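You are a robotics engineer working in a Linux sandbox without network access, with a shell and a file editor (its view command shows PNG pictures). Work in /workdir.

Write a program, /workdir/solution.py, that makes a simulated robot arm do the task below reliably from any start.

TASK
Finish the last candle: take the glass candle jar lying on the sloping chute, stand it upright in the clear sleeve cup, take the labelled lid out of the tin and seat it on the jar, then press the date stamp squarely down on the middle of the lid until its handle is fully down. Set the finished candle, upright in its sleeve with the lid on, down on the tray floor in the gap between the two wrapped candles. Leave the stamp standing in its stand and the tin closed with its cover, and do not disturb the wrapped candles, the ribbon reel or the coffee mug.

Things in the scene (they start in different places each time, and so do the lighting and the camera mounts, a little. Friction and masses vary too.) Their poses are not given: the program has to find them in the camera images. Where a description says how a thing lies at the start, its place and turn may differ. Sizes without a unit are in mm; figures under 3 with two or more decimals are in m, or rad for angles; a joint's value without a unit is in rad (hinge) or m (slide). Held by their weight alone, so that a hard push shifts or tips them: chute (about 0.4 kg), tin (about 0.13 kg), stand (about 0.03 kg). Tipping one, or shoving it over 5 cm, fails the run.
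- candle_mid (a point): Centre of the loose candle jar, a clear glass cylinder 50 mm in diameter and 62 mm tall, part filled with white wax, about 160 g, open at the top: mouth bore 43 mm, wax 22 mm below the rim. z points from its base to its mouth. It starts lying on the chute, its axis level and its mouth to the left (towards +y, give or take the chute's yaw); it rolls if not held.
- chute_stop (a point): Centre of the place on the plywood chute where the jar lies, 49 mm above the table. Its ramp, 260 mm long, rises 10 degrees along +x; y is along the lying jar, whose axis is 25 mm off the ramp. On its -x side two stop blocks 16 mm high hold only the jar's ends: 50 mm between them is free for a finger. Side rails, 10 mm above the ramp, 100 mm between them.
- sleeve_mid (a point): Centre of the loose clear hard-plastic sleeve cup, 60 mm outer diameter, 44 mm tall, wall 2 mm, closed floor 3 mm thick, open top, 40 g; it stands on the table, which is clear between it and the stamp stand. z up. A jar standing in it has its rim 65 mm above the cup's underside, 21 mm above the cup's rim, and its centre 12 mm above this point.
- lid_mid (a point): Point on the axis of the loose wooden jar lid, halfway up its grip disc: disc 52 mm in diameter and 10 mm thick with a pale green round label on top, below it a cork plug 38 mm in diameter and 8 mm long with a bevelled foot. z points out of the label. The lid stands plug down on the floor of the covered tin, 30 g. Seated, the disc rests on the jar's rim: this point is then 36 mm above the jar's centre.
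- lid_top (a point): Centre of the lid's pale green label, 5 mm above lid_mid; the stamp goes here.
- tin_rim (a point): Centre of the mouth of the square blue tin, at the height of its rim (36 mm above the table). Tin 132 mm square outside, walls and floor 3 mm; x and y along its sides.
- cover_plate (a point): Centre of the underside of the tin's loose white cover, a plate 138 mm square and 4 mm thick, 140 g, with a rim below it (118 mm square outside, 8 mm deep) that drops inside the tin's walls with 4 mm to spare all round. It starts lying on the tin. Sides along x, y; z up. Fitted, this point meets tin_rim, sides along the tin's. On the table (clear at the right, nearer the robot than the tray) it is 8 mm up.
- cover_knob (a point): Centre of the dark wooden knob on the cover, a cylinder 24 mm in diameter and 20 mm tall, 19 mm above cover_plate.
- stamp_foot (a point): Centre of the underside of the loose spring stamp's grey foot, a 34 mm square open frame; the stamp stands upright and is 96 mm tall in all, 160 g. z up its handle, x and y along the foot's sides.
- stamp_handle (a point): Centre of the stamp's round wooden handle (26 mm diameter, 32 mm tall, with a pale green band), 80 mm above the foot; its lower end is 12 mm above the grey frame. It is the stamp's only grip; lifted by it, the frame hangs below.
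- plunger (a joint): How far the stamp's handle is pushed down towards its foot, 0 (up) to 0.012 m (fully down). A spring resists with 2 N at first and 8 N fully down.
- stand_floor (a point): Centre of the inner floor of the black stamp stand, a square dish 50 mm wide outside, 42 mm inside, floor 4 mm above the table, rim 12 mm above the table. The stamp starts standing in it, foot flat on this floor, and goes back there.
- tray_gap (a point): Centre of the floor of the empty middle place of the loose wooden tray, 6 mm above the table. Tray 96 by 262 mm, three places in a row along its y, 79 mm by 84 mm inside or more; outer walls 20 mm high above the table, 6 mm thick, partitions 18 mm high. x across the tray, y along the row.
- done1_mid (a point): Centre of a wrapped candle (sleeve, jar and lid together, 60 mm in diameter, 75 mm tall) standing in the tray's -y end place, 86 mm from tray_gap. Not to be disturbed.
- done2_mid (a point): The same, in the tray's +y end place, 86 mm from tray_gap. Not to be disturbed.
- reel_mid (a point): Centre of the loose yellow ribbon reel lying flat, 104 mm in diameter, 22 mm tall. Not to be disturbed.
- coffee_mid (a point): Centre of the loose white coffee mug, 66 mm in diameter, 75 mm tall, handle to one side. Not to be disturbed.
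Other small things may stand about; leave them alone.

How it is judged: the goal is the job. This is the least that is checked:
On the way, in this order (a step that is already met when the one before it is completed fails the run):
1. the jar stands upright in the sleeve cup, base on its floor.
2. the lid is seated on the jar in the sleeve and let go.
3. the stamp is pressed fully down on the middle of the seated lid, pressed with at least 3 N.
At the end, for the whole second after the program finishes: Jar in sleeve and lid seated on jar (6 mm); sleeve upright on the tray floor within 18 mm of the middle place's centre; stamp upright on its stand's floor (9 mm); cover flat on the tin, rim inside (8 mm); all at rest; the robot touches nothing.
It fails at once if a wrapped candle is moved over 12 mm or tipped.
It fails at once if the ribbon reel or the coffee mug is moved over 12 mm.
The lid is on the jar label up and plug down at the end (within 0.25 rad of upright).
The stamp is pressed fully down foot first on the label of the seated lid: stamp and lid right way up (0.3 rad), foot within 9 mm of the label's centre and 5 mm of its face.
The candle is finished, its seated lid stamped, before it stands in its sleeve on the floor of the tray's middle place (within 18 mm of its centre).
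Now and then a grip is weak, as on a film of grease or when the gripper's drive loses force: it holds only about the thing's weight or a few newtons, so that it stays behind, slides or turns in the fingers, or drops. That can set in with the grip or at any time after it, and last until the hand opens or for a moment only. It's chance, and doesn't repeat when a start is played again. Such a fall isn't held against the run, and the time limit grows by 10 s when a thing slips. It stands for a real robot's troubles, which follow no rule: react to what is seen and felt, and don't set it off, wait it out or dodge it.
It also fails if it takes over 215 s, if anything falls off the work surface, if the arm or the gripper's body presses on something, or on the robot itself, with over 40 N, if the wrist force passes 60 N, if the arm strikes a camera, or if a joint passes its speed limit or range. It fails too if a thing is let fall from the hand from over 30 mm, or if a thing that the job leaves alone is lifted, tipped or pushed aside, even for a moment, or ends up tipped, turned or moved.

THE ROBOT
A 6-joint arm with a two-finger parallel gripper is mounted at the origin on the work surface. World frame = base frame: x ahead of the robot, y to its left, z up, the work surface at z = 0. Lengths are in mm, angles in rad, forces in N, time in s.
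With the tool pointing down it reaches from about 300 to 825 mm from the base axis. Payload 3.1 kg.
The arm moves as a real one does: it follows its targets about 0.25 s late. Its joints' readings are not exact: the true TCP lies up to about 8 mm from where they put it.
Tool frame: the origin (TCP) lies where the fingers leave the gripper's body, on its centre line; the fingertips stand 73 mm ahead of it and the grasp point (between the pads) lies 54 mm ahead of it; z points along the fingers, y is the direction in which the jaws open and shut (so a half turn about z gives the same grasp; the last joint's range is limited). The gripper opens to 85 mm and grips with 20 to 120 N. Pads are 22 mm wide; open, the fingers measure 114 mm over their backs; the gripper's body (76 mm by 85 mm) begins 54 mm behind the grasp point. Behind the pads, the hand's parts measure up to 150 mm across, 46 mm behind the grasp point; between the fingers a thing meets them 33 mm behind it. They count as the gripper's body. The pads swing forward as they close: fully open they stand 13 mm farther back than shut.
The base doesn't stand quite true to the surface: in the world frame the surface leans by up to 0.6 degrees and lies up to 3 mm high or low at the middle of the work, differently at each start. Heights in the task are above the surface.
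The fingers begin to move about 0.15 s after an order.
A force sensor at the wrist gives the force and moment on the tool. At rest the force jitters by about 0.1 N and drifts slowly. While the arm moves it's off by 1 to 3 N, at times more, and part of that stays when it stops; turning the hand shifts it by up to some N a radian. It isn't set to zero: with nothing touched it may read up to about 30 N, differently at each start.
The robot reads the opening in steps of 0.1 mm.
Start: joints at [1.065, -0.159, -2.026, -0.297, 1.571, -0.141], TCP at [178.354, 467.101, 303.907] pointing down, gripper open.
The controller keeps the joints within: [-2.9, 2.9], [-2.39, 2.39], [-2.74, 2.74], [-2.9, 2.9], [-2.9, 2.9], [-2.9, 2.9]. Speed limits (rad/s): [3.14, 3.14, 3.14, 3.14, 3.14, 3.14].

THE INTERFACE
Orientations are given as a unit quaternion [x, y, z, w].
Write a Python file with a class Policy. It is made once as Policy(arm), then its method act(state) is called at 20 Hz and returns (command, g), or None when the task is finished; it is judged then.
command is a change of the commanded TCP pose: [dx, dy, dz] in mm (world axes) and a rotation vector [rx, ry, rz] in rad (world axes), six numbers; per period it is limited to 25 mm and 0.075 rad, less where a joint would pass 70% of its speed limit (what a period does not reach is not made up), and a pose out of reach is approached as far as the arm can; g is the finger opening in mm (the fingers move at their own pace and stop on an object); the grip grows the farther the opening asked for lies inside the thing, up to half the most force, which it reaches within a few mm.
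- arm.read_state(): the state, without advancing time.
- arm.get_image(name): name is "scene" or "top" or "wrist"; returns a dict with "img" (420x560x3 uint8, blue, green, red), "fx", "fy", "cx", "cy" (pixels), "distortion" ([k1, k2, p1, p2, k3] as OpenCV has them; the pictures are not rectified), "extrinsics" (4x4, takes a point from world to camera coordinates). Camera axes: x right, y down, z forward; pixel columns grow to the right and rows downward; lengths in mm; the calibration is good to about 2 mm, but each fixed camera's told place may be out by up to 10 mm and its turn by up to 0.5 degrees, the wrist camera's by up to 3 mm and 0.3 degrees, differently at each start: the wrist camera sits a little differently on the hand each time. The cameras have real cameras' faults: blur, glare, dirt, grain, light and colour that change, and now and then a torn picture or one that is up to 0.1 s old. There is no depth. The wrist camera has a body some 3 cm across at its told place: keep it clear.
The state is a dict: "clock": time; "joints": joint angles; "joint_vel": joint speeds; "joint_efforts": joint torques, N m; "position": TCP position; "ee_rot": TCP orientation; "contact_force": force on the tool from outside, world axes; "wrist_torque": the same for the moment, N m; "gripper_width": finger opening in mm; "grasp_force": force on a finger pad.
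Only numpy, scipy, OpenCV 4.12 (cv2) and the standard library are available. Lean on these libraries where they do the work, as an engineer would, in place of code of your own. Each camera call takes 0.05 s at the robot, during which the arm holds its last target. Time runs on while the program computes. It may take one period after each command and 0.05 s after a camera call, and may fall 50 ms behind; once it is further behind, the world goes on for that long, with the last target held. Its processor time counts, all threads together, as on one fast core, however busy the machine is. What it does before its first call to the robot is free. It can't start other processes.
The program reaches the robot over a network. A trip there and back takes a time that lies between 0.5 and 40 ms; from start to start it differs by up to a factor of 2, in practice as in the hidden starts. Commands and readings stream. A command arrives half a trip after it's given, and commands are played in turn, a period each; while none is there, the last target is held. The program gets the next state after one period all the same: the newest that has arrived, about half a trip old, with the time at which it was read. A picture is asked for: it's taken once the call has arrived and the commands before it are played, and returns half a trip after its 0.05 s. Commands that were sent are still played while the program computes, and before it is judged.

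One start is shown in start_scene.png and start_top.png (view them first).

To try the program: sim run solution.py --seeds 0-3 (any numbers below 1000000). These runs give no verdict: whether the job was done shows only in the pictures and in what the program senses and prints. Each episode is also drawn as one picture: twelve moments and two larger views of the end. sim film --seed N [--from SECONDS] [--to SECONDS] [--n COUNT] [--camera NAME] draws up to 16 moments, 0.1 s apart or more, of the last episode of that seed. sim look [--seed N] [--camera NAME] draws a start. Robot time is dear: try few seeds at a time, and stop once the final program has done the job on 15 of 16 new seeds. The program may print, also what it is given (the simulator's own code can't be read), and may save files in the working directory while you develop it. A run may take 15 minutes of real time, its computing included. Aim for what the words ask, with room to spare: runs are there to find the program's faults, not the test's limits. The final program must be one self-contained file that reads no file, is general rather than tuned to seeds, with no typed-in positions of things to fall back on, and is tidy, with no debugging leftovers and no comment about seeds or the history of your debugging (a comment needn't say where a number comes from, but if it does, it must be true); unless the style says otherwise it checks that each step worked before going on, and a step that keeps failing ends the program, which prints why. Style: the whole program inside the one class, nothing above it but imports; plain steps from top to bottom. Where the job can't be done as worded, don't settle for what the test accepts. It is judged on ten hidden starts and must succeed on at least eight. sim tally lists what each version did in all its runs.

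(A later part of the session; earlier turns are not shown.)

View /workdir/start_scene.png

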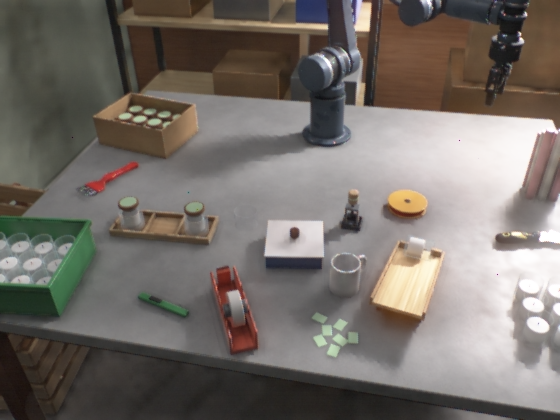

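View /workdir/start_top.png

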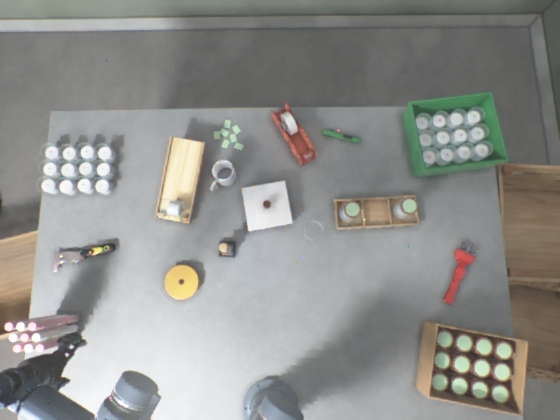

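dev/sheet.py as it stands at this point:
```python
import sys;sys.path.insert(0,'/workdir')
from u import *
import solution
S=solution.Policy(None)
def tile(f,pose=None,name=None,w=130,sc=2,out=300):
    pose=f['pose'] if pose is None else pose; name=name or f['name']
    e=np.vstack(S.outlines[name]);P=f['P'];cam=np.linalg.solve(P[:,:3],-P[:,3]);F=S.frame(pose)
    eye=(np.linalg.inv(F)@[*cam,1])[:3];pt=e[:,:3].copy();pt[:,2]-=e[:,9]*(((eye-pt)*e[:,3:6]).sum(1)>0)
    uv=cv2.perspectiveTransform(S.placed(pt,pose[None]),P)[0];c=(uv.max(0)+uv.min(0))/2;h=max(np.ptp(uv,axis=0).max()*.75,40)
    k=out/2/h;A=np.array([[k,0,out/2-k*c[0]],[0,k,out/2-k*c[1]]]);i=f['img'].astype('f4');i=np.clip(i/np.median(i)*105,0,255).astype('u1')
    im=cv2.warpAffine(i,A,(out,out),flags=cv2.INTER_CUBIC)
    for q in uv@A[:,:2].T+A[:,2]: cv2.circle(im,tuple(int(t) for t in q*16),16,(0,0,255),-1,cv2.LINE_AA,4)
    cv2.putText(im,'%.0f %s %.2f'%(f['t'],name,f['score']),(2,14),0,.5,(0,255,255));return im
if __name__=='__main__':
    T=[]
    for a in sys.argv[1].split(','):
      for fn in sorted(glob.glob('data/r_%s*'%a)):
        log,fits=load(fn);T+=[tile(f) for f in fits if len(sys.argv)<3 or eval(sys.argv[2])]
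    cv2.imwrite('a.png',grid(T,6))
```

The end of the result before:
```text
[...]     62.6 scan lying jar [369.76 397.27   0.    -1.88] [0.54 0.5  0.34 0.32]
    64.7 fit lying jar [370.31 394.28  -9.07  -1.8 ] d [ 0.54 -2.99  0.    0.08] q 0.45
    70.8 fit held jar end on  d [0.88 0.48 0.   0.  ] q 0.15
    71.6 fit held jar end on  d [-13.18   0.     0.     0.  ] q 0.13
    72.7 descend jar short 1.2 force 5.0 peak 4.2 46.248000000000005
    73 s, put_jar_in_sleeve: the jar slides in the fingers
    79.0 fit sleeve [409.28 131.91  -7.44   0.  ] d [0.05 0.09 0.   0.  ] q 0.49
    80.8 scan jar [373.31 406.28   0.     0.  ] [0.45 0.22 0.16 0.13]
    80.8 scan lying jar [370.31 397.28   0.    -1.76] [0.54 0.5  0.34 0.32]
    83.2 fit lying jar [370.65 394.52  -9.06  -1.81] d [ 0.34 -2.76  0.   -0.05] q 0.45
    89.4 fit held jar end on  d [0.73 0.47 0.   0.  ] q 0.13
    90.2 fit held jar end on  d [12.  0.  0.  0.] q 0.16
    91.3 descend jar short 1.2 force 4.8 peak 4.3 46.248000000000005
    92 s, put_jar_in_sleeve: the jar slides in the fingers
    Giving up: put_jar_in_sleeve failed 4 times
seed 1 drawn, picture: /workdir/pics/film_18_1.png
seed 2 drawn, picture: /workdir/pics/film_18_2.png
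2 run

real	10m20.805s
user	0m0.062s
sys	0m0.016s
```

```bash
cd /workdir/dev; python3 sheet.py 218456_58 "f['t']>20 and f['name'] not in ('tin','lid')"; cp a.png b.png; python3 sheet.py 218456_59 "20<f['t']<56"; cd ..; sim film --seed 1 --from 69 --to 106 --n 16 --camera wrist
```

View /workdir/dev/b.png

View /workdir/dev/a.png

```text
picture: /workdir/pics/part_0_1.png
```

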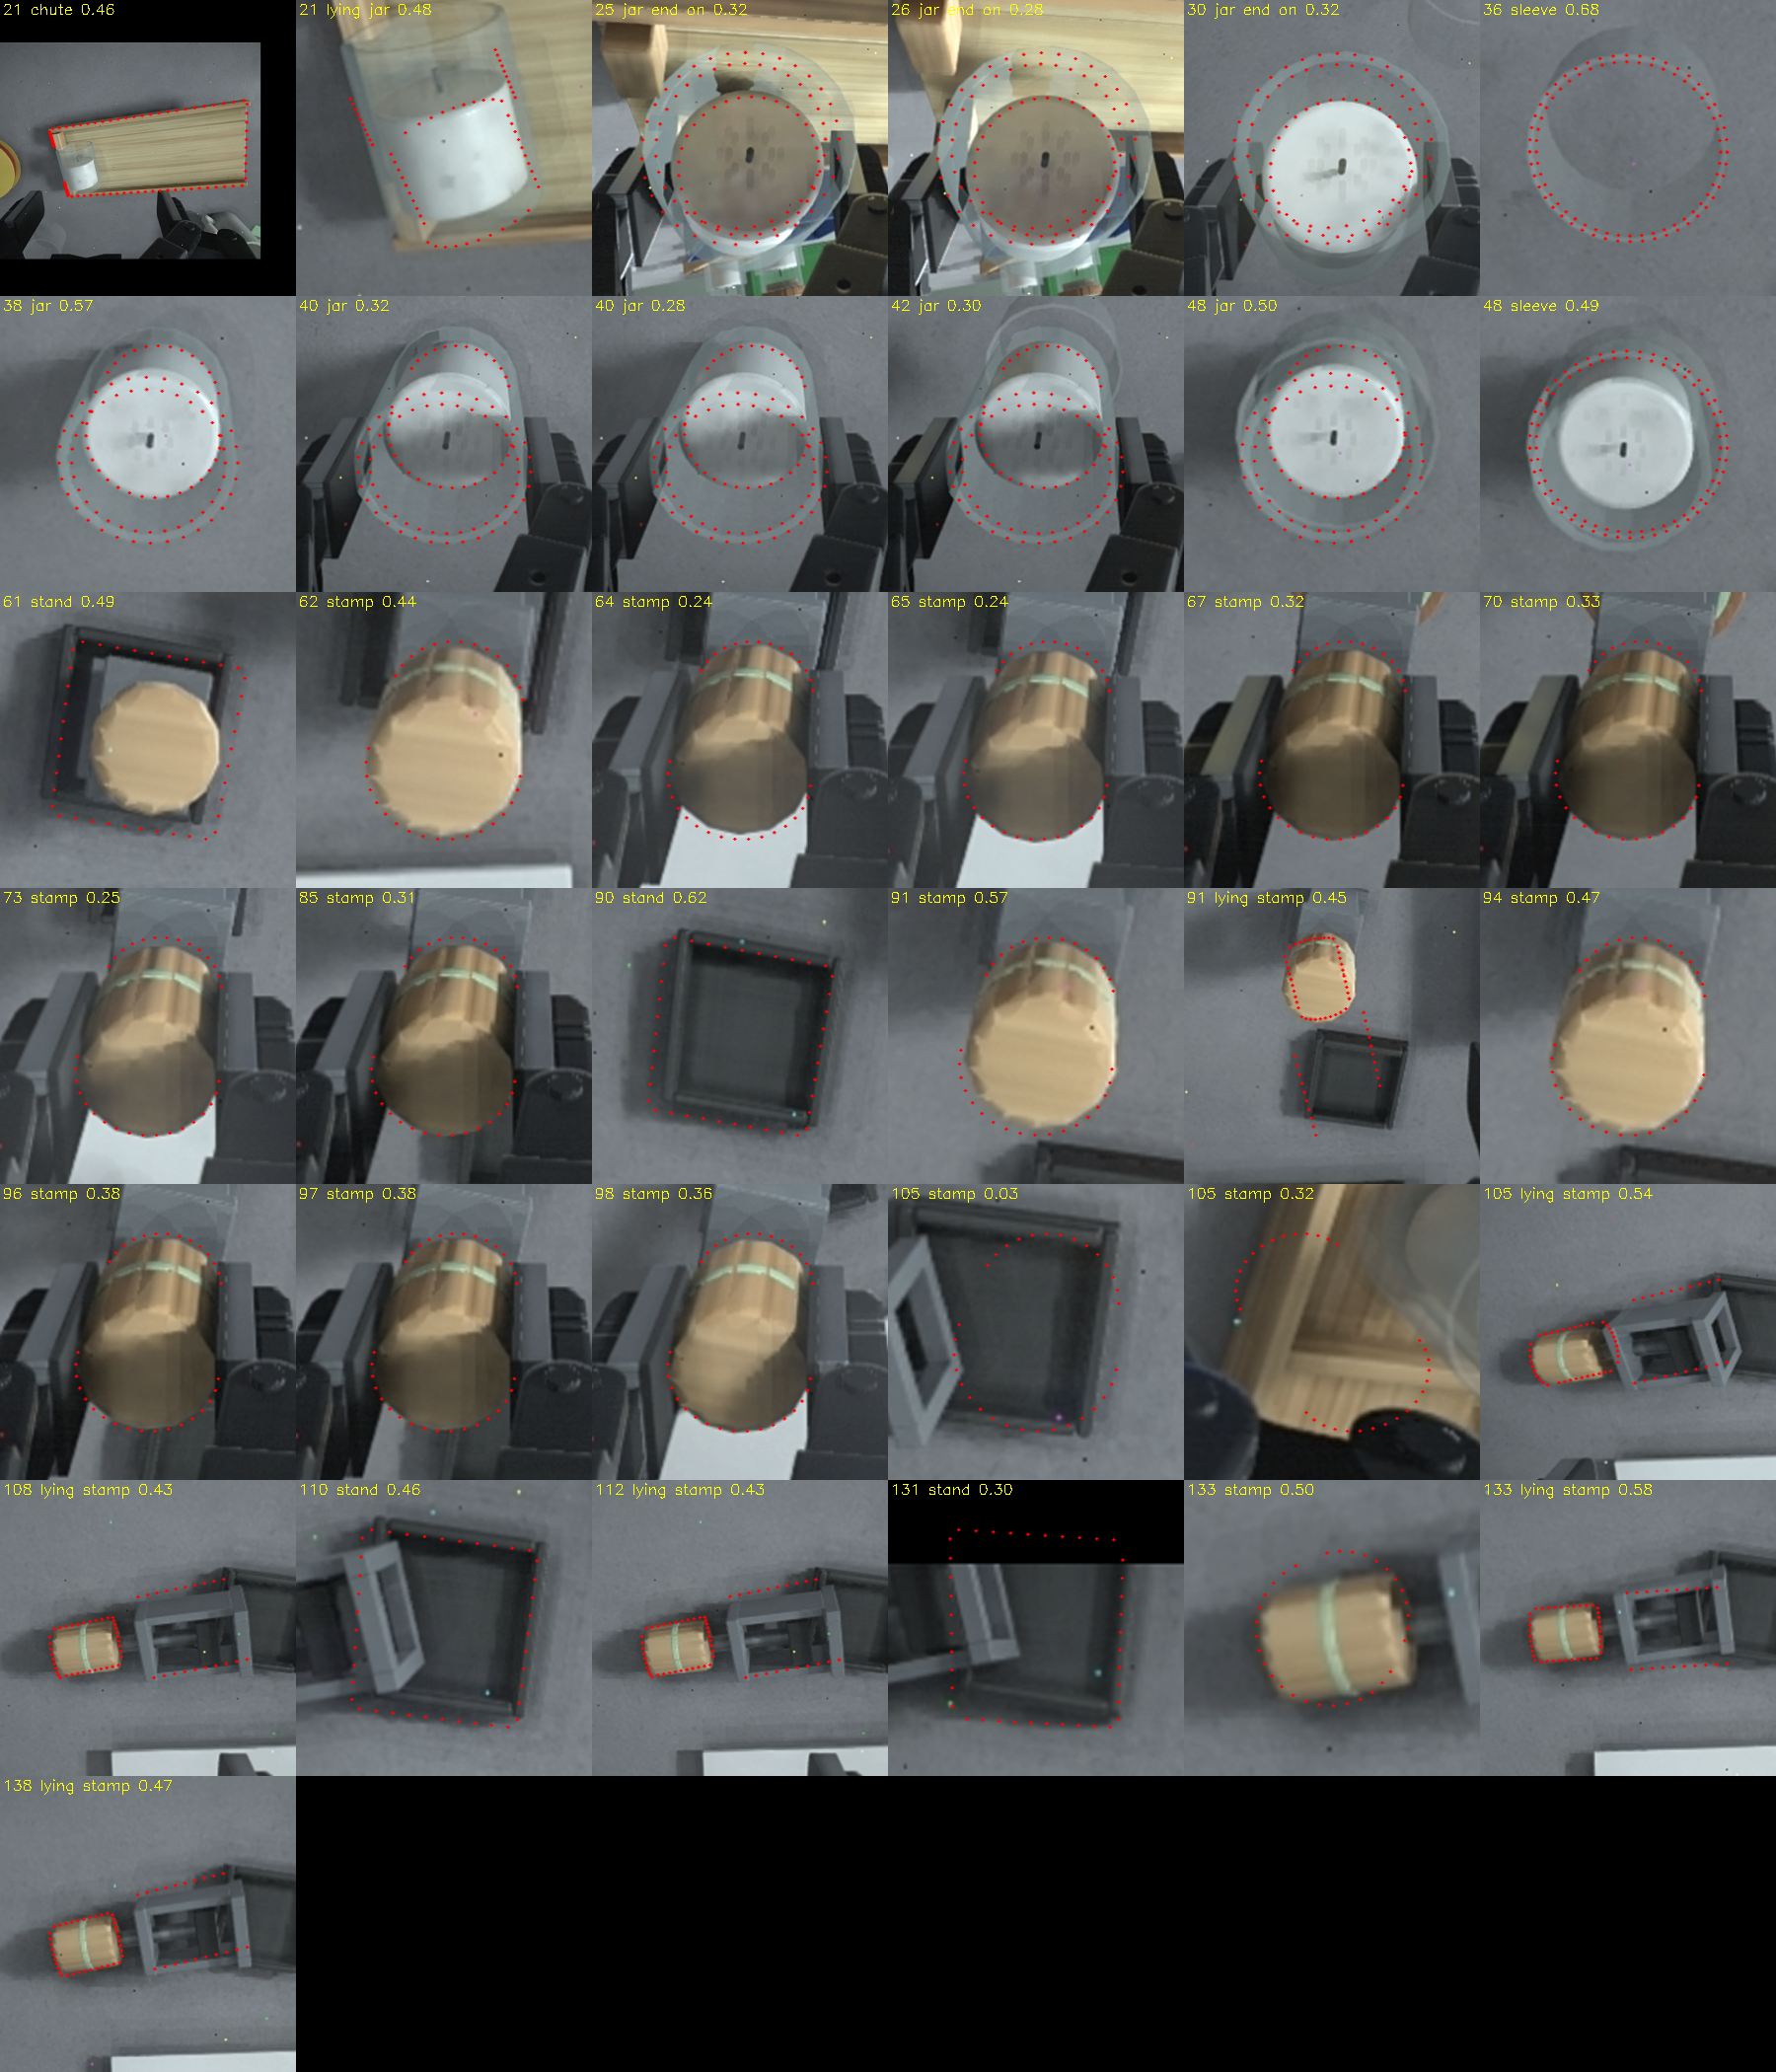

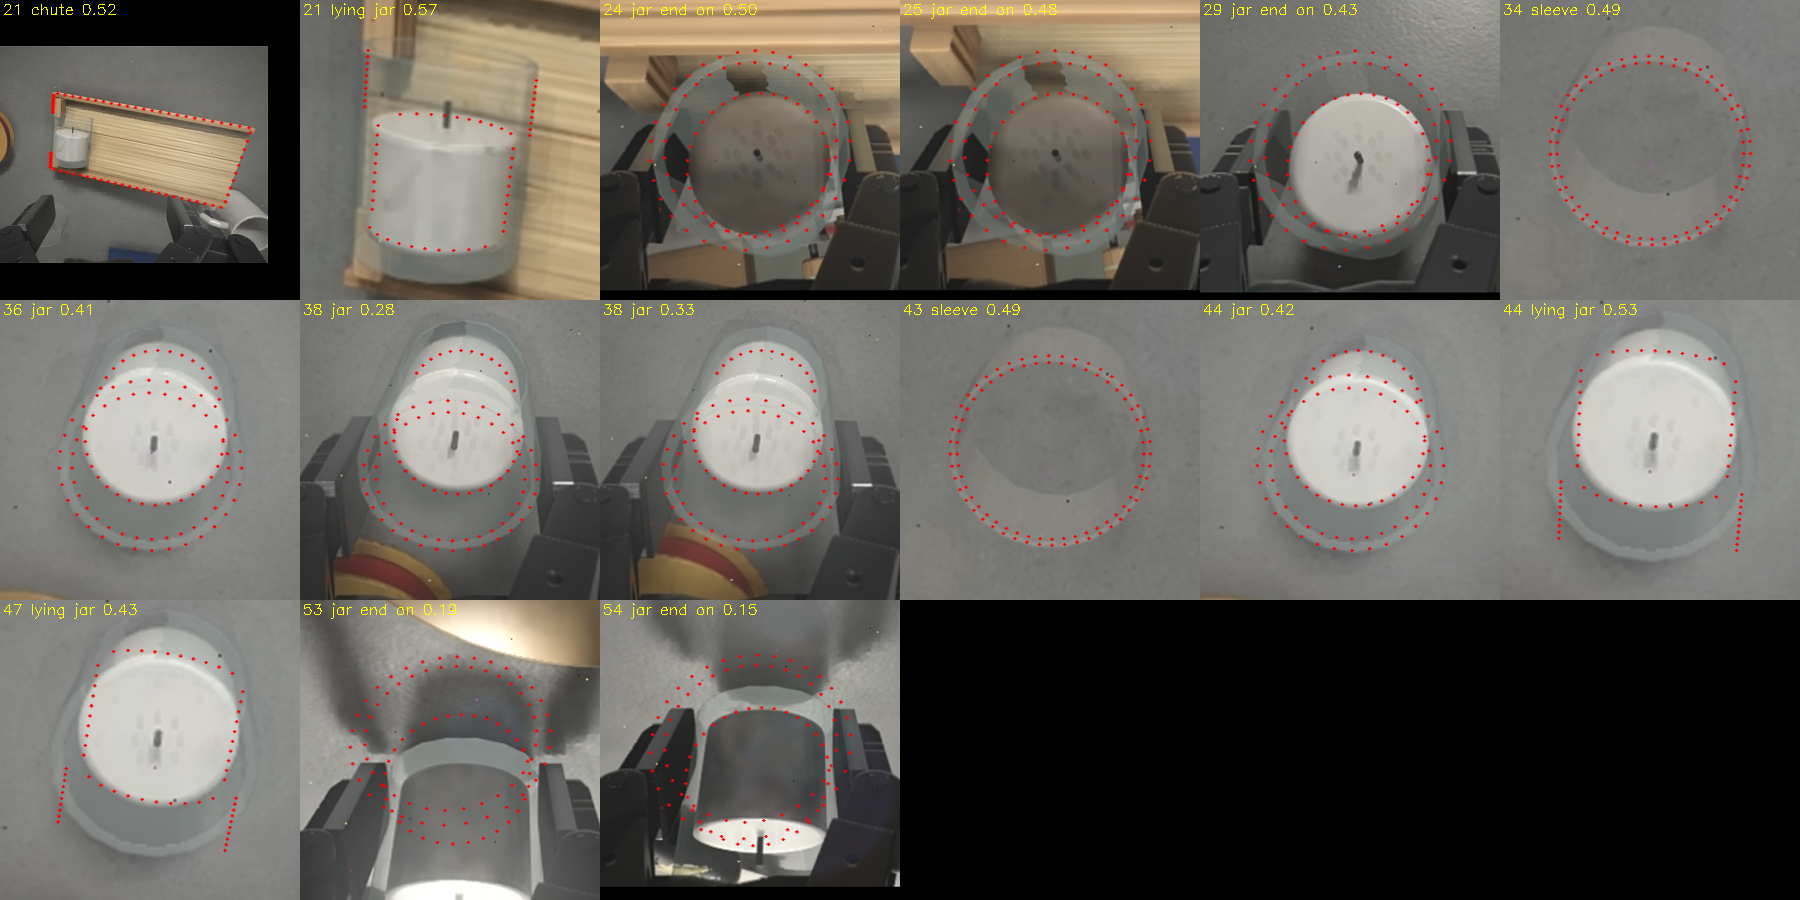

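View /workdir/pics/part_0_1.png

```bash
cd /workdir; cat > dev/probe3.py <<'E'
import time,numpy as np
class Policy:
    def __init__(s,arm): s.arm=arm;s.n=0
    def act(s,st):
        if s.n==0:
            for c in('wrist','wrist','wrist','top','top','scene'):
                t=time.time();s.arm.get_image(c);print(c,round(time.time()-t,2))
            s.t=time.time()
        s.n+=1
        if s.n>60: print('60 ticks',time.time()-s.t); return None
        return np.array([1,0,0,0,0,0.]),85
E
sim run dev/probe3.py --seeds 1
```

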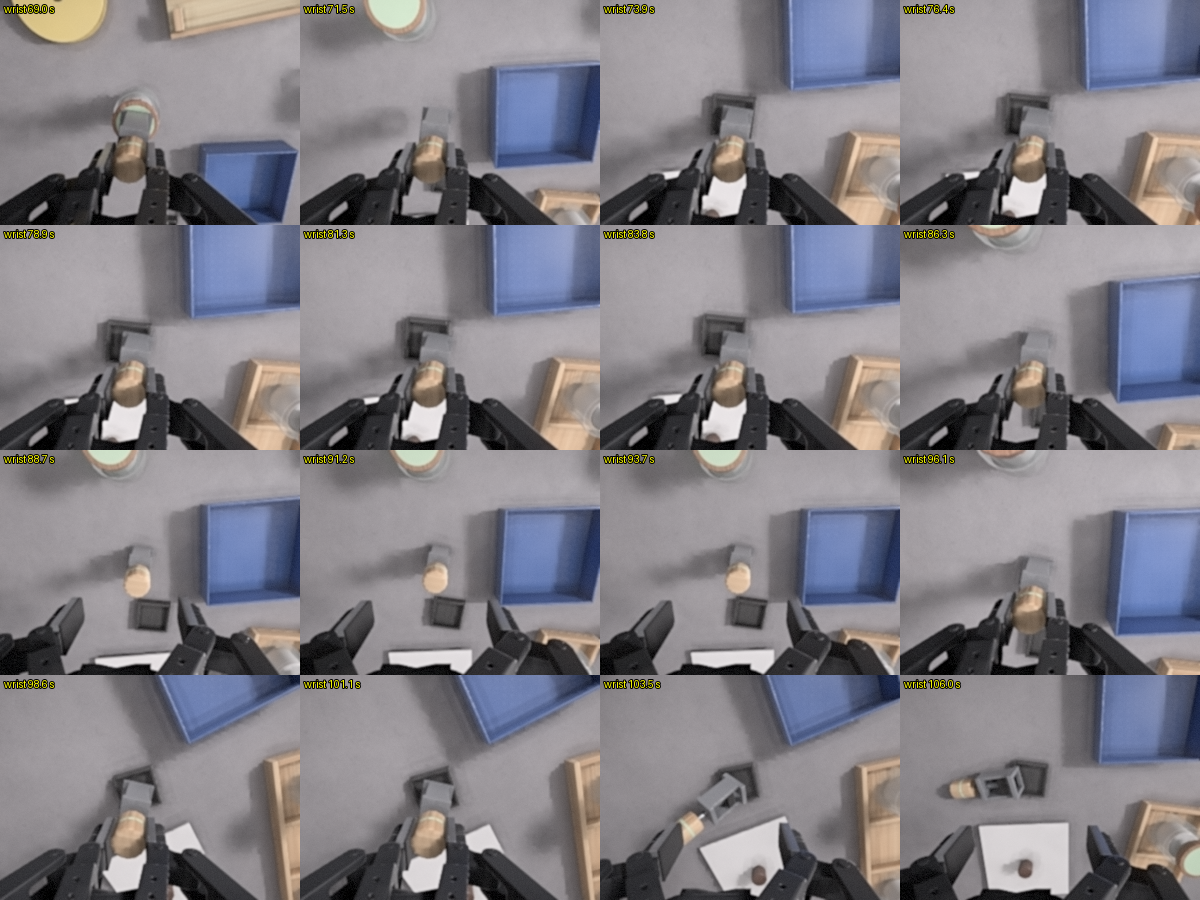

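```text
seed 1: ran (4.63 s)
  peaks (forces smoothed over 0.04 s; joint_speed as a share of its limit): {'wrist_N': 0.43, 'joint_speed': 0.02}
  printed:
    wrist 0.3
    wrist 0.11
    wrist 0.13
    top 0.11
    top 0.14
    scene 0.11
    60 ticks 5.760571479797363
seed 1 drawn, picture: /workdir/pics/film_19_1.png
1 run
```

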